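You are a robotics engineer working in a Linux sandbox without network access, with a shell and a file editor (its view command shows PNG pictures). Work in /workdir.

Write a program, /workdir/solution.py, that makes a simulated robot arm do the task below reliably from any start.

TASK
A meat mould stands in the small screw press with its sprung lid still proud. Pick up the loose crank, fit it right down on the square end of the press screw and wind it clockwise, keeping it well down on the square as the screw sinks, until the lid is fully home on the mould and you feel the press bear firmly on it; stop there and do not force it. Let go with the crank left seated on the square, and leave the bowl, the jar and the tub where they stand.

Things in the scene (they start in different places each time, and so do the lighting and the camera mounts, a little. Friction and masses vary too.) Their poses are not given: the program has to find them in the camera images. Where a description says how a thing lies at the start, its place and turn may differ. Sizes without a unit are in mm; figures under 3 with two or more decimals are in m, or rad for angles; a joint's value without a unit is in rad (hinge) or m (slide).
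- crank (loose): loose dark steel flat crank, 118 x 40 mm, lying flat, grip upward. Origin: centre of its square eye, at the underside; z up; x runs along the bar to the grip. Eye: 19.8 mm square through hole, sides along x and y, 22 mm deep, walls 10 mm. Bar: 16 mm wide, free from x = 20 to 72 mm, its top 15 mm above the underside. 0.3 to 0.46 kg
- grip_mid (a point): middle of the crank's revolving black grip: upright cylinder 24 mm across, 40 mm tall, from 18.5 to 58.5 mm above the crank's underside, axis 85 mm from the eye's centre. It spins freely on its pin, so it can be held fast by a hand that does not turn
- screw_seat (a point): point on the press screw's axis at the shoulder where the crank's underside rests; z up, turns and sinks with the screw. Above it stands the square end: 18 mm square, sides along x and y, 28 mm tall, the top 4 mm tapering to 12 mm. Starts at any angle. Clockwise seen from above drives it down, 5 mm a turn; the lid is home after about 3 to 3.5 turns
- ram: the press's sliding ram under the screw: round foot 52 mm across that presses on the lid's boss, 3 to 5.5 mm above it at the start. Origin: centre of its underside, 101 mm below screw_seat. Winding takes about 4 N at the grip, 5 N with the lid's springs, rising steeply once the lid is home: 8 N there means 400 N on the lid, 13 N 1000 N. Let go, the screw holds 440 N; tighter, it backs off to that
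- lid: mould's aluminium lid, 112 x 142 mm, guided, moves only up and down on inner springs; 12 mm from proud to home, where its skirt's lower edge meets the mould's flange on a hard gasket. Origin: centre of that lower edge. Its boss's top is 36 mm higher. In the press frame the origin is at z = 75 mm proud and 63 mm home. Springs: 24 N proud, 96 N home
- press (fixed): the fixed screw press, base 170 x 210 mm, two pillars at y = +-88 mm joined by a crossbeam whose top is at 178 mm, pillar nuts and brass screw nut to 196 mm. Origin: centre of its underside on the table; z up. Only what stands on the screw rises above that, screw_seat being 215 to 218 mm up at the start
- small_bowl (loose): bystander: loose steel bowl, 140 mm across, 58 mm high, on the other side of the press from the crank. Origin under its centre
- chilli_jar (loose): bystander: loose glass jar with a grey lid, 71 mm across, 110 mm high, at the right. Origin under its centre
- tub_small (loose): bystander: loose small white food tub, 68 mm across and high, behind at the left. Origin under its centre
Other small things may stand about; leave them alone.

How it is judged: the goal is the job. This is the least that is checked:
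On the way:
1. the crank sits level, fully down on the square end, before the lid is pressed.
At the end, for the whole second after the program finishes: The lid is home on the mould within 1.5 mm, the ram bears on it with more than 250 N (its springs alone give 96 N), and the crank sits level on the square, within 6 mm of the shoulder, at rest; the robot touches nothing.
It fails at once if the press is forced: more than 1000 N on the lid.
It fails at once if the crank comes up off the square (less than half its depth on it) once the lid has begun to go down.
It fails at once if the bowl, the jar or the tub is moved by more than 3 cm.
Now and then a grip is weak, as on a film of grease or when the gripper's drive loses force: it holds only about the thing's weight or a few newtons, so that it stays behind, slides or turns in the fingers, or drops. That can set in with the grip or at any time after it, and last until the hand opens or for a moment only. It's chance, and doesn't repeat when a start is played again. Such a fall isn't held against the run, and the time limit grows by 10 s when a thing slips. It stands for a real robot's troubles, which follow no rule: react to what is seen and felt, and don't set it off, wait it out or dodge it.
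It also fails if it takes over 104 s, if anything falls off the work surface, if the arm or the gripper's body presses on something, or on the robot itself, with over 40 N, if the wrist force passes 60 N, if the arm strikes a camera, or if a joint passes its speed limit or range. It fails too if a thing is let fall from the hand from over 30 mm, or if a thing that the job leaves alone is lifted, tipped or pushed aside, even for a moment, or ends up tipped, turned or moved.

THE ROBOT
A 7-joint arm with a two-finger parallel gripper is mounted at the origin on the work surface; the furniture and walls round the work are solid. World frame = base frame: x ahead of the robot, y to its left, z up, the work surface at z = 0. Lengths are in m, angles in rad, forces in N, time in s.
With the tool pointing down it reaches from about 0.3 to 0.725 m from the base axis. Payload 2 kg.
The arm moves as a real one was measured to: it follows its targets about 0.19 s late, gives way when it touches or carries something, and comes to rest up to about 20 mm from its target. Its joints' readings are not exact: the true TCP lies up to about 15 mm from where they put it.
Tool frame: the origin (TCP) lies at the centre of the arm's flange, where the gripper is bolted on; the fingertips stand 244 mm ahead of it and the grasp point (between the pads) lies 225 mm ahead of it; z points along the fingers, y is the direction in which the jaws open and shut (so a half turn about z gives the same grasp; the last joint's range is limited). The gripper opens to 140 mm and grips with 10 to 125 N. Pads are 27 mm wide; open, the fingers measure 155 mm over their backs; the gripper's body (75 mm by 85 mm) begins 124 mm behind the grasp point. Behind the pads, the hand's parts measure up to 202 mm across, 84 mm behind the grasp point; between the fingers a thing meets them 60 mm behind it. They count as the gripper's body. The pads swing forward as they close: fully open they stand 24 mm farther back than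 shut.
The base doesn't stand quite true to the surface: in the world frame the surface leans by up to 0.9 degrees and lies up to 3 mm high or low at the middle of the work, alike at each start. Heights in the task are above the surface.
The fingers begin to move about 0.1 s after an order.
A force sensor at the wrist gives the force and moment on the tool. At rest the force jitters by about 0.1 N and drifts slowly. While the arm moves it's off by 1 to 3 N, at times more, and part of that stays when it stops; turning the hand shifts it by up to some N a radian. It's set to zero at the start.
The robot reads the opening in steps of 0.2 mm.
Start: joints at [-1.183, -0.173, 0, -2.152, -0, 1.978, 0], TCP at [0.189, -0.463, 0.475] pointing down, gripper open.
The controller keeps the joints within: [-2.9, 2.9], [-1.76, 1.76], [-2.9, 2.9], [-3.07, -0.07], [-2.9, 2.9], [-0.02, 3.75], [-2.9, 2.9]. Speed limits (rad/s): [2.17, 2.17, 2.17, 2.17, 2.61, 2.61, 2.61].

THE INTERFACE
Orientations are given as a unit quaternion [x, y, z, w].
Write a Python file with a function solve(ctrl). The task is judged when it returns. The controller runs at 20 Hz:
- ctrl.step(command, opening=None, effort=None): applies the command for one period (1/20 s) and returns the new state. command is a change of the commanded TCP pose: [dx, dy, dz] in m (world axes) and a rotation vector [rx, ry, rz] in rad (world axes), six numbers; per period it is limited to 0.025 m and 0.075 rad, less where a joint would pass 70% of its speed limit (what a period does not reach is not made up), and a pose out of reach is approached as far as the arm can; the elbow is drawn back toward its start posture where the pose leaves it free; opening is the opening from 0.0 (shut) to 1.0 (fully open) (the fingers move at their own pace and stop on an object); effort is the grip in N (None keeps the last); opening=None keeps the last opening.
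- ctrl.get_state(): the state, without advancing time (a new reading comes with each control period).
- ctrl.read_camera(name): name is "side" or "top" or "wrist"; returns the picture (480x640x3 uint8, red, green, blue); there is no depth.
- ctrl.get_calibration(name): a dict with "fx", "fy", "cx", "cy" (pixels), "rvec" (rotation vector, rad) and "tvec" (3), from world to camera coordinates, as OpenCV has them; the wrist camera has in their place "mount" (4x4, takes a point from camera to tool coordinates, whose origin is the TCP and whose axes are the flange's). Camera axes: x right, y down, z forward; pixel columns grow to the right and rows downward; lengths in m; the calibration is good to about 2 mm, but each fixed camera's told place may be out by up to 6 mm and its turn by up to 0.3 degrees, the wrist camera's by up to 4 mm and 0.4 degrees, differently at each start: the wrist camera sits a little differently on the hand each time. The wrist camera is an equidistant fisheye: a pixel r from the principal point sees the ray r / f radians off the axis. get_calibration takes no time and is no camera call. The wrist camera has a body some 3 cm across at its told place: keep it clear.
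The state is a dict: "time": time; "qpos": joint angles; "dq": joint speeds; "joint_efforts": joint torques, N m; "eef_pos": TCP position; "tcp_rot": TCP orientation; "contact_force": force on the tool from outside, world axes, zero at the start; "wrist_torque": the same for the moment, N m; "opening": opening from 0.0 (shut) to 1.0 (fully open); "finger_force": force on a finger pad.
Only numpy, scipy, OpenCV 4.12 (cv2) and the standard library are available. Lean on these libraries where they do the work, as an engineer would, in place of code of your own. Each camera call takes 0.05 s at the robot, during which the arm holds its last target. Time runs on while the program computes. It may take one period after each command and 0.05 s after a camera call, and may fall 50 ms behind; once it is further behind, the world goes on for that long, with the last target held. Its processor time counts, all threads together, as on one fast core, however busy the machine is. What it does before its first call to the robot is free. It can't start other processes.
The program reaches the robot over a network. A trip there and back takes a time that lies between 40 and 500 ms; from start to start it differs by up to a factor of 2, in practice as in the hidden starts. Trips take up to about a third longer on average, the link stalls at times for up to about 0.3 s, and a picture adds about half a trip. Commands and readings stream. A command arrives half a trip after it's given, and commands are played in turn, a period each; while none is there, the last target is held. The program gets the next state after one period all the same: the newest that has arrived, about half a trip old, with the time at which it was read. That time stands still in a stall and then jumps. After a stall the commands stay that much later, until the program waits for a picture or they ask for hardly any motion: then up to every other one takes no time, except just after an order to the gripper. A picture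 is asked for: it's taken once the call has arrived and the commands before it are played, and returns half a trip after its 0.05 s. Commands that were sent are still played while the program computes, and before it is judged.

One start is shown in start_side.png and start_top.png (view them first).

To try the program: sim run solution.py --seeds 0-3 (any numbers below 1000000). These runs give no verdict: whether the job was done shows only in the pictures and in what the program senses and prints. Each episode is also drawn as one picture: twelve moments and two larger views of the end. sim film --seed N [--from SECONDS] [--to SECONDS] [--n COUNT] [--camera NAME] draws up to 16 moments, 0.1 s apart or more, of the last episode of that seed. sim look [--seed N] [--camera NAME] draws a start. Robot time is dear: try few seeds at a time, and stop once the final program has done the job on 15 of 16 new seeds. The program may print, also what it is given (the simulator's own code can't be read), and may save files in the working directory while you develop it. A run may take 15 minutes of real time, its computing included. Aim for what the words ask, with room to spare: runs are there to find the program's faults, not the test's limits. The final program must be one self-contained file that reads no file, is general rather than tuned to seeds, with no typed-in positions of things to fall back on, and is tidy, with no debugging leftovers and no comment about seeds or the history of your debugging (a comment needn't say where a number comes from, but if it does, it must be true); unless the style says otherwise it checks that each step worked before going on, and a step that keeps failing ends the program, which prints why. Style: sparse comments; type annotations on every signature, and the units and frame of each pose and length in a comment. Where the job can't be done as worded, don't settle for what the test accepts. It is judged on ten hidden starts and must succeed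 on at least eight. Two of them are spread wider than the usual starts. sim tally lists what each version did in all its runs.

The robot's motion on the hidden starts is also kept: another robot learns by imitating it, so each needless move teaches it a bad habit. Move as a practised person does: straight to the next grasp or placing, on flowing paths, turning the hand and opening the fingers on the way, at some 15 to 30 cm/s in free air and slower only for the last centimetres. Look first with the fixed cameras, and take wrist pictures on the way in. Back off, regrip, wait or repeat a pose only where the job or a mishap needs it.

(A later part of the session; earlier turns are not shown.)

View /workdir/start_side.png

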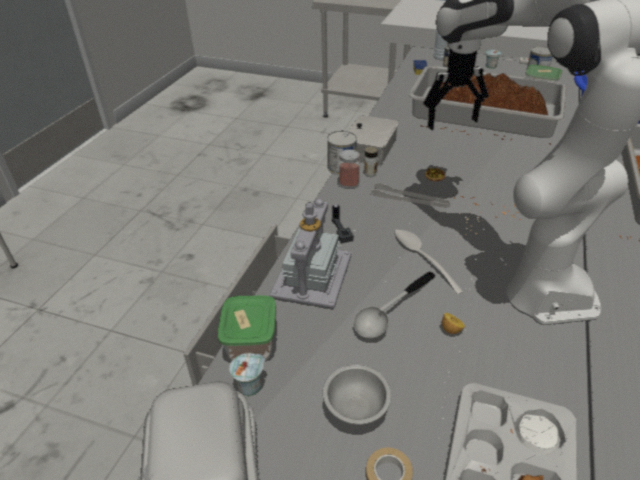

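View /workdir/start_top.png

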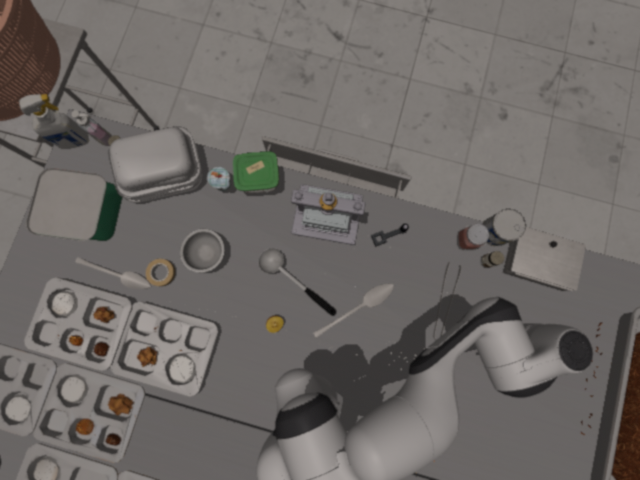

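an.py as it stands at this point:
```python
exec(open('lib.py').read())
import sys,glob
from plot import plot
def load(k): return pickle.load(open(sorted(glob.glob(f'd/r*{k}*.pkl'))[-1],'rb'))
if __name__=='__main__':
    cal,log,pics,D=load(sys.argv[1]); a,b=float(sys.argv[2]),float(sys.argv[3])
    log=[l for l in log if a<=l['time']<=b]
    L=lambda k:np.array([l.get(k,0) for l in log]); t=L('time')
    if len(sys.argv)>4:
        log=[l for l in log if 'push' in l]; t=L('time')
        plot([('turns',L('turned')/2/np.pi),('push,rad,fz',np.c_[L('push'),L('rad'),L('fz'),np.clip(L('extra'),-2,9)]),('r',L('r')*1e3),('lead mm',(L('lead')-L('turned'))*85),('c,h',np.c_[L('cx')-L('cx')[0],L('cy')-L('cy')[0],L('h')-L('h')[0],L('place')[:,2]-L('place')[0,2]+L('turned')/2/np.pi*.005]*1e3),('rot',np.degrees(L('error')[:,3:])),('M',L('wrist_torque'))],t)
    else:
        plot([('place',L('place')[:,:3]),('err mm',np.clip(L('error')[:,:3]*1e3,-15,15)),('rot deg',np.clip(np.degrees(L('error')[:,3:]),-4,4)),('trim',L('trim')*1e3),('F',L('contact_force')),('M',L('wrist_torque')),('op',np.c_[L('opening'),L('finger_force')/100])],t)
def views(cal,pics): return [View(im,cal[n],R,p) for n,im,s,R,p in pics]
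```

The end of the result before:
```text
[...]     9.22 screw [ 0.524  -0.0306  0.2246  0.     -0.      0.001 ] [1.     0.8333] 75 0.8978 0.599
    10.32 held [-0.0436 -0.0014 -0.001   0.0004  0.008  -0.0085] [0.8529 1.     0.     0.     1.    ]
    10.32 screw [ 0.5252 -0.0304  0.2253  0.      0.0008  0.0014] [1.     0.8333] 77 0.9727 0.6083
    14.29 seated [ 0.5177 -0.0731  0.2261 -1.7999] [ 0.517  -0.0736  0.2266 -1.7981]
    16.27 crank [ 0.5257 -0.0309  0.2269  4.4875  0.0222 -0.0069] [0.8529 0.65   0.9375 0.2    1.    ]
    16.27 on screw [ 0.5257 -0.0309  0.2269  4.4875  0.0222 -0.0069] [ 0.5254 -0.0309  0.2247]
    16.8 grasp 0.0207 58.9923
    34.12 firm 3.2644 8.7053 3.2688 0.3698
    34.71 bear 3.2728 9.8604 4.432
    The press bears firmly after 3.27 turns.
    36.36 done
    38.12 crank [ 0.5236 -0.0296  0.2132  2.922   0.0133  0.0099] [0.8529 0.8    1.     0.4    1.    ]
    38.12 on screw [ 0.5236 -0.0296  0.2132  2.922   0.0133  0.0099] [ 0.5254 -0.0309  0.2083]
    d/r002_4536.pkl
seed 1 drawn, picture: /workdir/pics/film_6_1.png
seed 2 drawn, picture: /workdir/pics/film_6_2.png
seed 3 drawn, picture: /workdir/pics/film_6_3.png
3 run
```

```bash
cd /workdir; cat > vw.py <<'E'
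exec(open('an.py').read().replace("__name__=='__main__'","0"))
o=[]
for k in sys.argv[1:]:
    cal,log,pics,D=load(k+'_'); V=views(cal,pics)
    for v,p in zip(V,pics):
        if p[0]!='wrist': continue
        t=round(p[2]['time'],2); d=[x for x in D if abs(x[0]-t)<.011]
        E=np.zeros((0,7))
        for x in d:
            if x[1]=='screw': E=np.vstack([E,placed(screw_edges(camera_in(v,x[2])),x[2])])
        c=[x for x in d if x[1]=='crank']
        if c: x=max(c,key=lambda x:x[3][[0,0,1,2,4]].sum()); E=placed(crank_edges(camera_in(v,x[2])),x[2])
        if not len(E): E=np.r_[v.pos+v.rot[:,2],0,0,0,0][None]
        scr=any(x[1]=='screw' for x in d)
        im=draw(p[1],v,E,v.project(E[:,:3]).mean(0)+[0,20],70 if scr else 130,380,1.5); cv2.putText(im,f'{k} {t}',(0,14),0,.5,(0,255,255)); o.append(im)
mont(o,5)
E
python3 vw.py 001 003 002; python3 an.py 003_ 5 22
```

View /workdir/m.png

View /workdir/p.png

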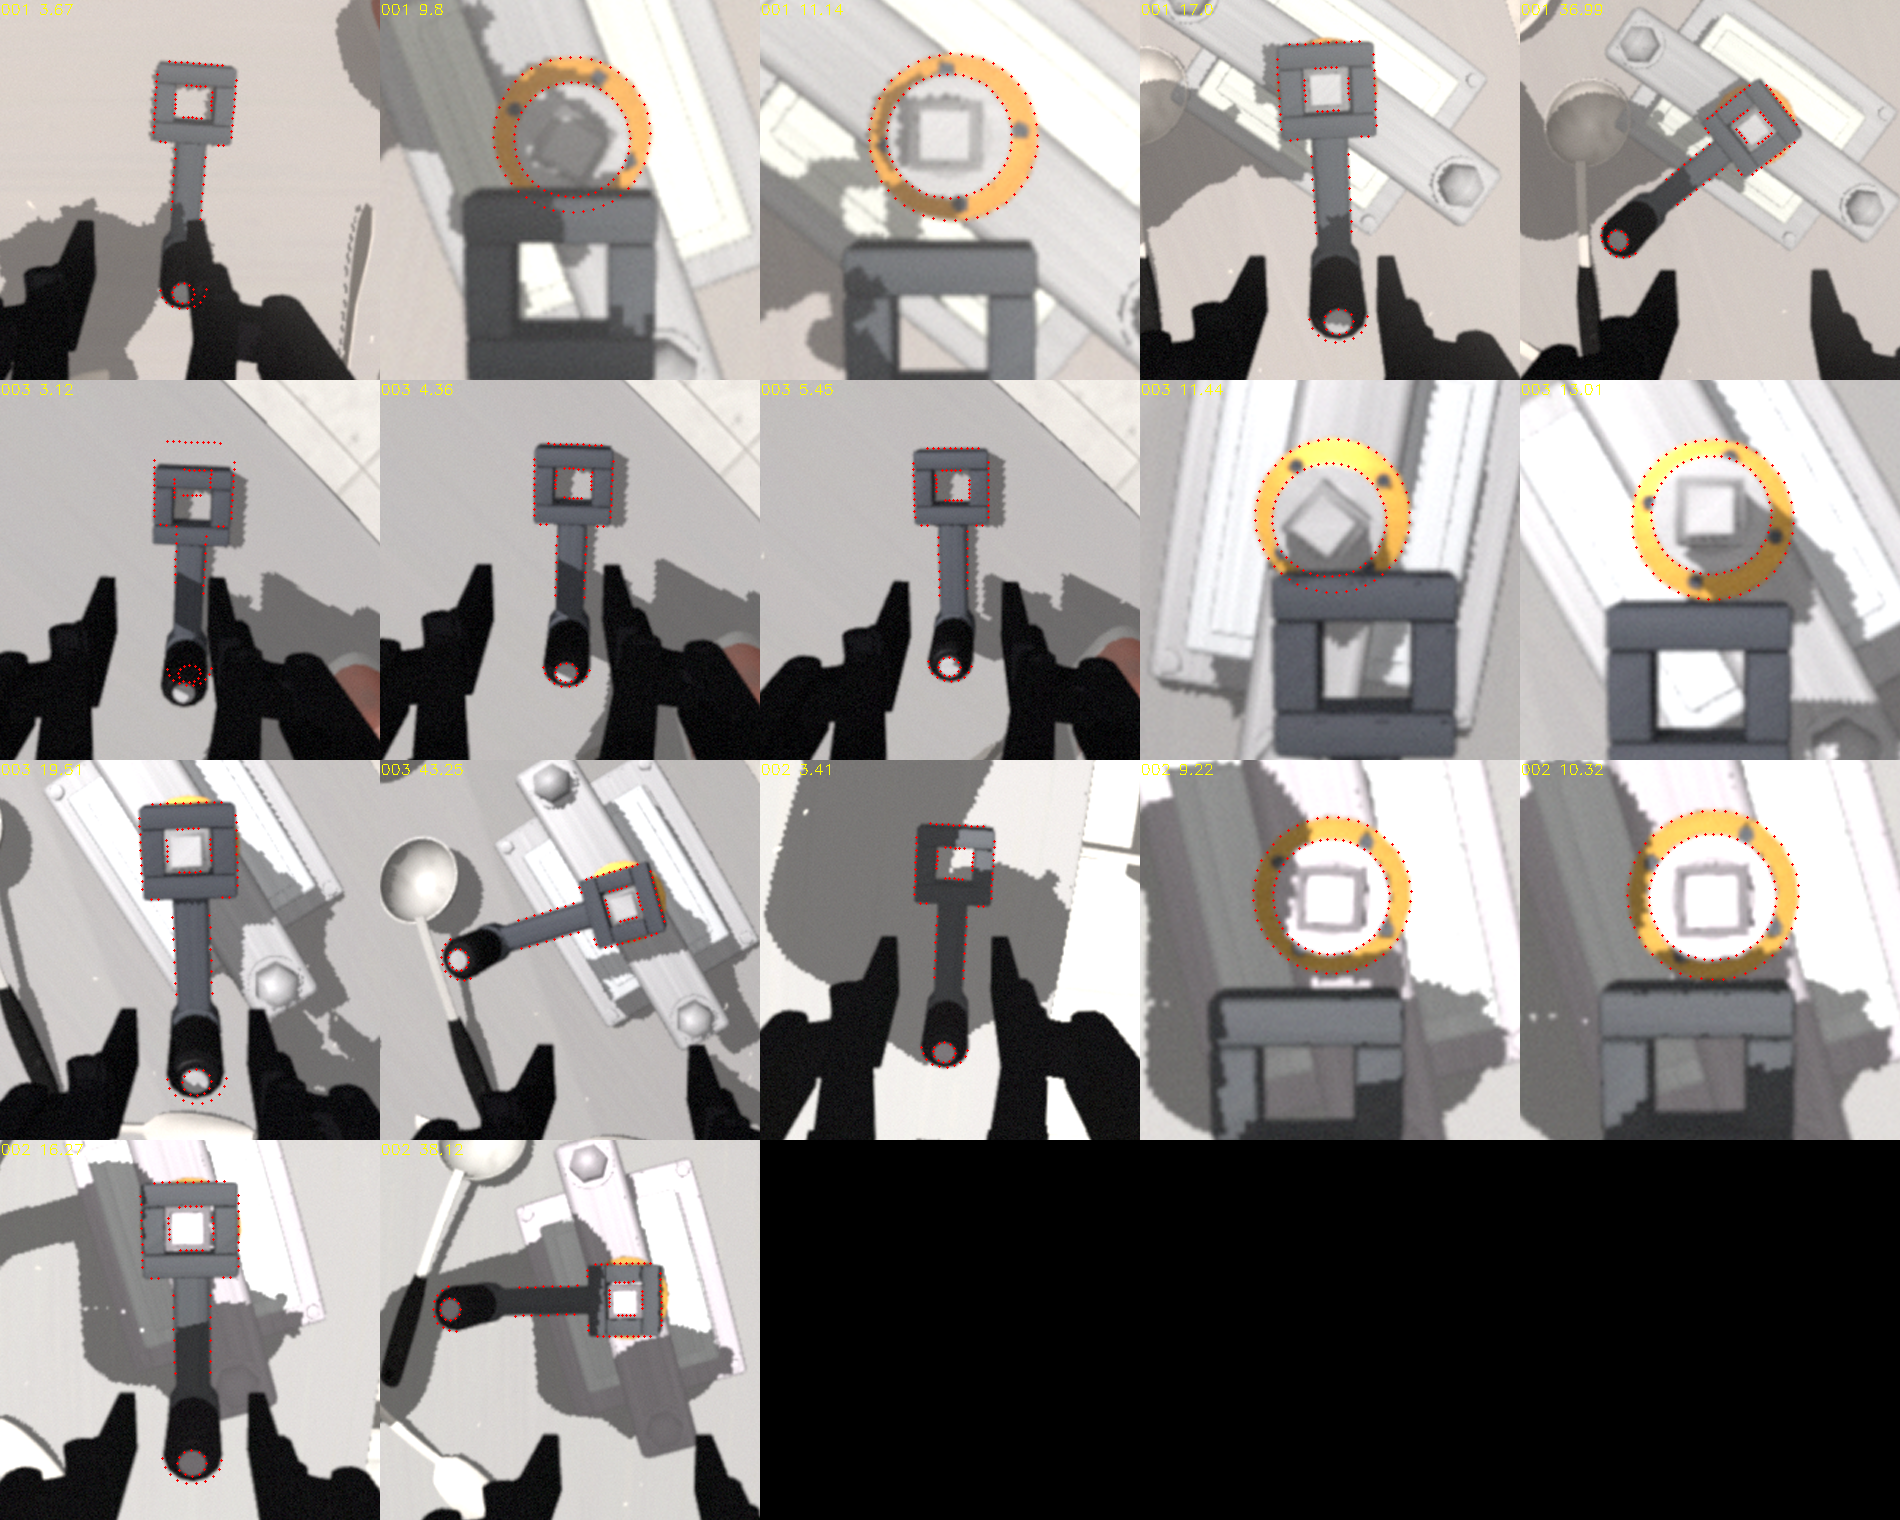

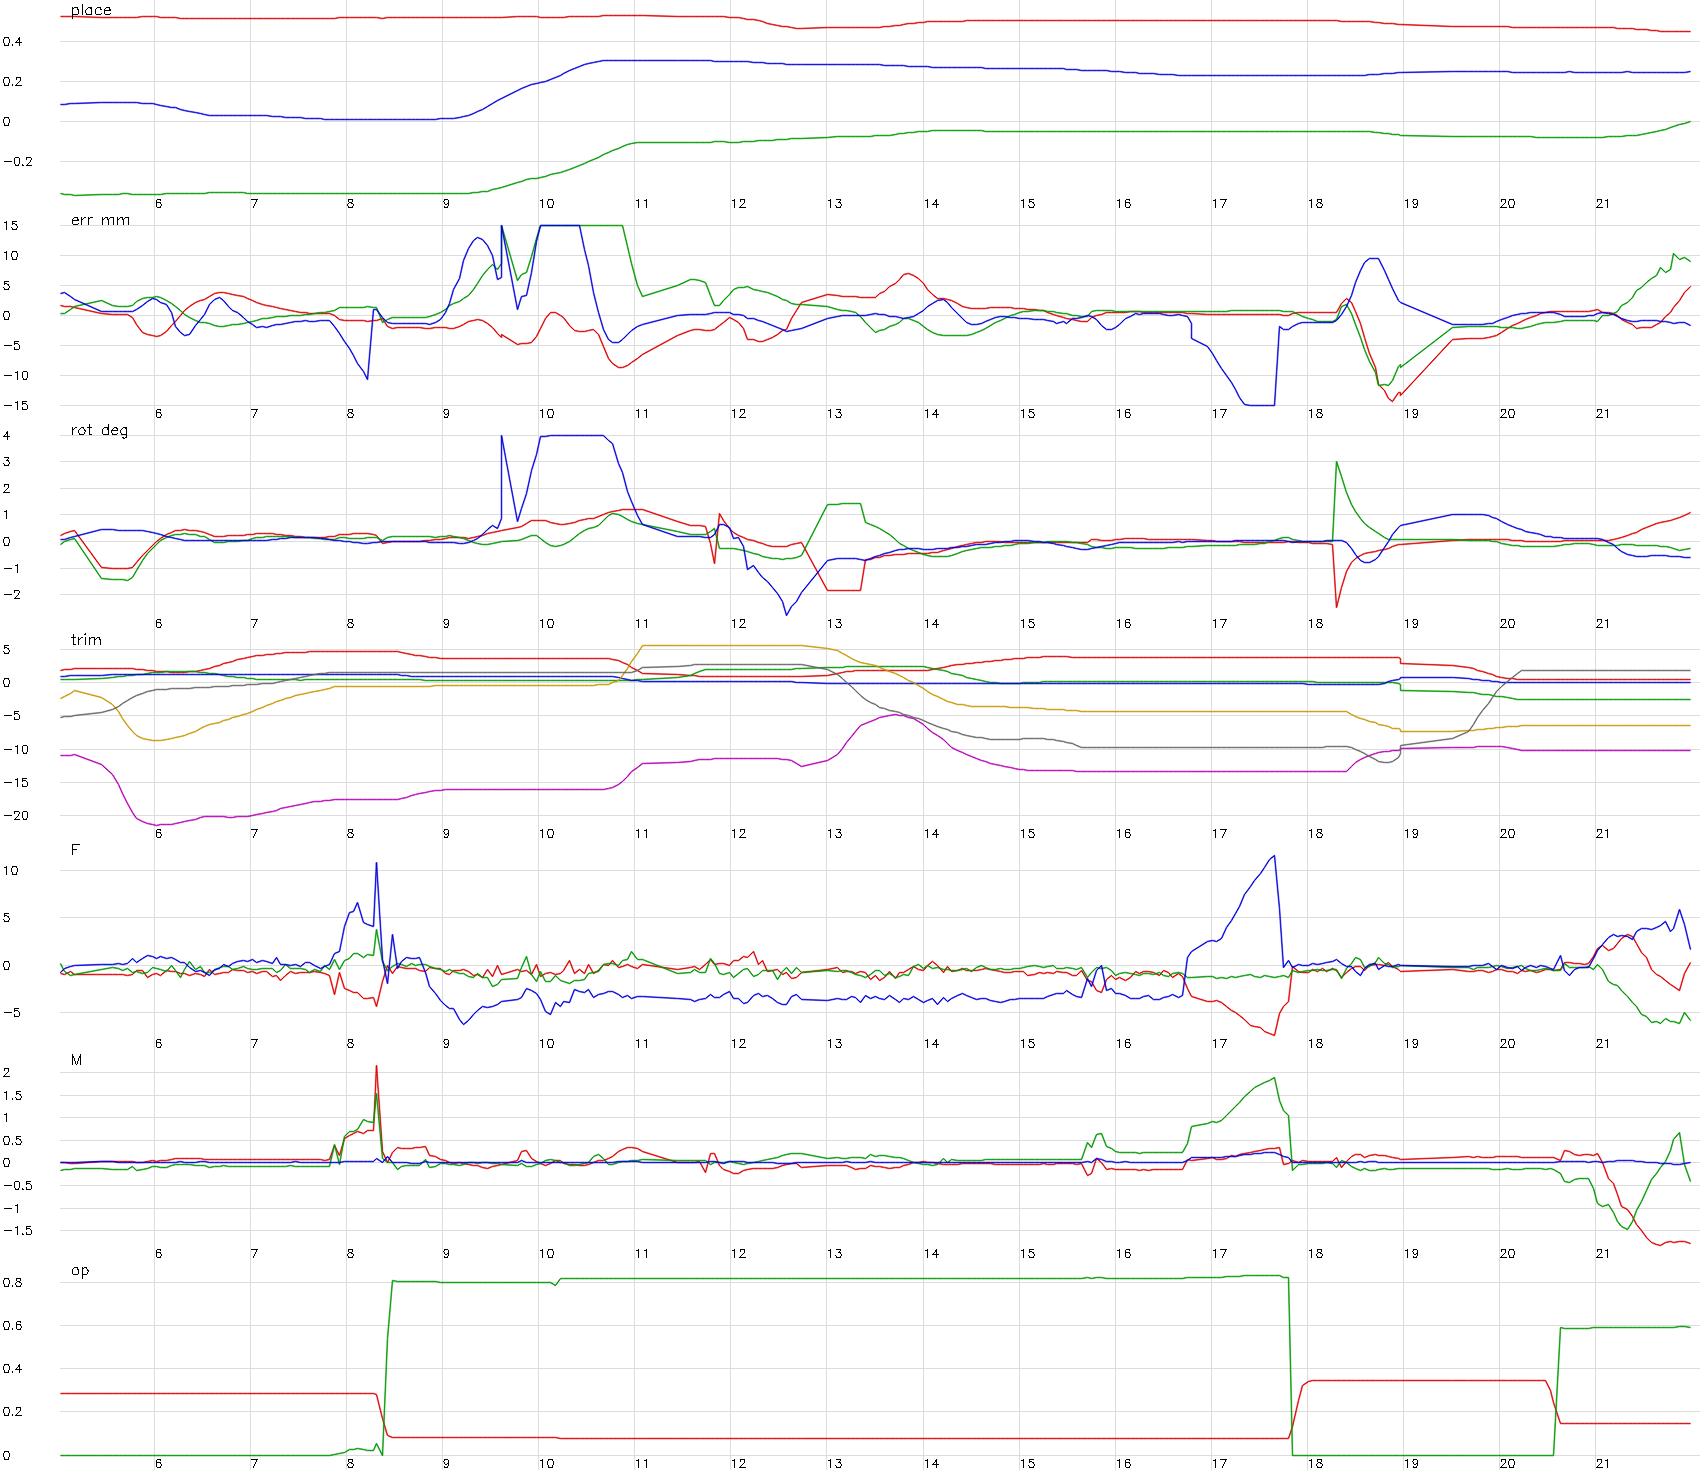

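```bash
cd /workdir; python3 an.py 002_ 5 52 w
cat > t6.py <<'E'
exec(open('an.py').read().replace("__name__=='__main__'","0"))
cal,log,pics,D=load('003_'); V=views(cal,pics)
for z in 0,.01:
  for f in find_cranks(V[1],np.array([.559,-.337,z]),(.045,.045),.002): print(f)
  print(crank_likeness(V[1],np.array([.5648,-.3466,z,3.5885])))
print(pics[1][2]['dq'])
E
python3 t6.py
```

View /workdir/p.png

```text
(0.3689729871523137, array([ 0.5635, -0.3538,  0.    ,  3.5058]))
(0.3506051509221955, array([ 0.563 , -0.3496,  0.    ,  3.5855]))
(0.29185890580677065, array([ 0.5635, -0.3488,  0.    ,  3.7152]))
(0.28118829291082037, array([ 0.5652, -0.3572,  0.    ,  3.326 ]))
(0.25427755960838644, array([ 0.564 , -0.3499,  0.    ,  3.7449]))
(0.23776123609029104, array([ 0.561 , -0.3525,  0.    ,  3.9544]))
(0.22772123410330855, array([ 0.565 , -0.3474,  0.    ,  3.8746]))
(0.21180162995556928, array([ 0.5448, -0.369 ,  0.    ,  3.8246]))
(0.19822037123420114, array([ 0.5473, -0.3649,  0.    ,  3.9294]))
(0.18272452748491166, array([ 0.5635, -0.3548,  0.    ,  2.8024]))
(0.15452215920901055, array([ 0.5124, -0.3795,  0.    ,  4.4232]))
(0.14166090543990456, array([ 0.5633, -0.3569,  0.    ,  2.6727]))
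(0.3461443715481101, array([ 0.5636, -0.3492,  0.    ,  3.5635]))
(0.5994520088453213, array([ 0.5654, -0.3478,  0.01  ,  3.5605]))
(0.32862316866206615, array([ 0.5667, -0.3567,  0.01  ,  3.6402]))
(0.3163238224665163, array([ 0.564 , -0.3483,  0.01  ,  3.7449]))
(0.2386504888445229, array([ 0.5666, -0.3563,  0.01  ,  3.301 ]))
(0.22867878127268257, array([ 0.5642, -0.3525,  0.01  ,  3.9544]))
(0.21245625655811703, array([ 0.5643, -0.3486,  0.01  ,  3.5058]))
(0.20721527250273564, array([ 0.5641, -0.3482,  0.01  ,  3.8496]))
(0.20249034159583232, array([ 0.5635, -0.3514,  0.01  ,  2.7774]))
(0.191284245224005, array([ 0.5468, -0.3678,  0.01  ,  3.8246]))
(0.18933220609235082, array([ 0.5638, -0.3536,  0.01  ,  2.7477]))
(0.1870906849701381, array([ 0.5642, -0.3506,  0.01  ,  2.9322]))
(0.18295245176225353, array([ 0.5426, -0.3659,  0.01  ,  4.0044]))
(0.8765211973586458, array([ 0.5636, -0.3492,  0.01  ,  3.5635]))
[ 0.036  -0.0006 -0.0507  0.0013  0.0006 -0.0018  0.0011]
```

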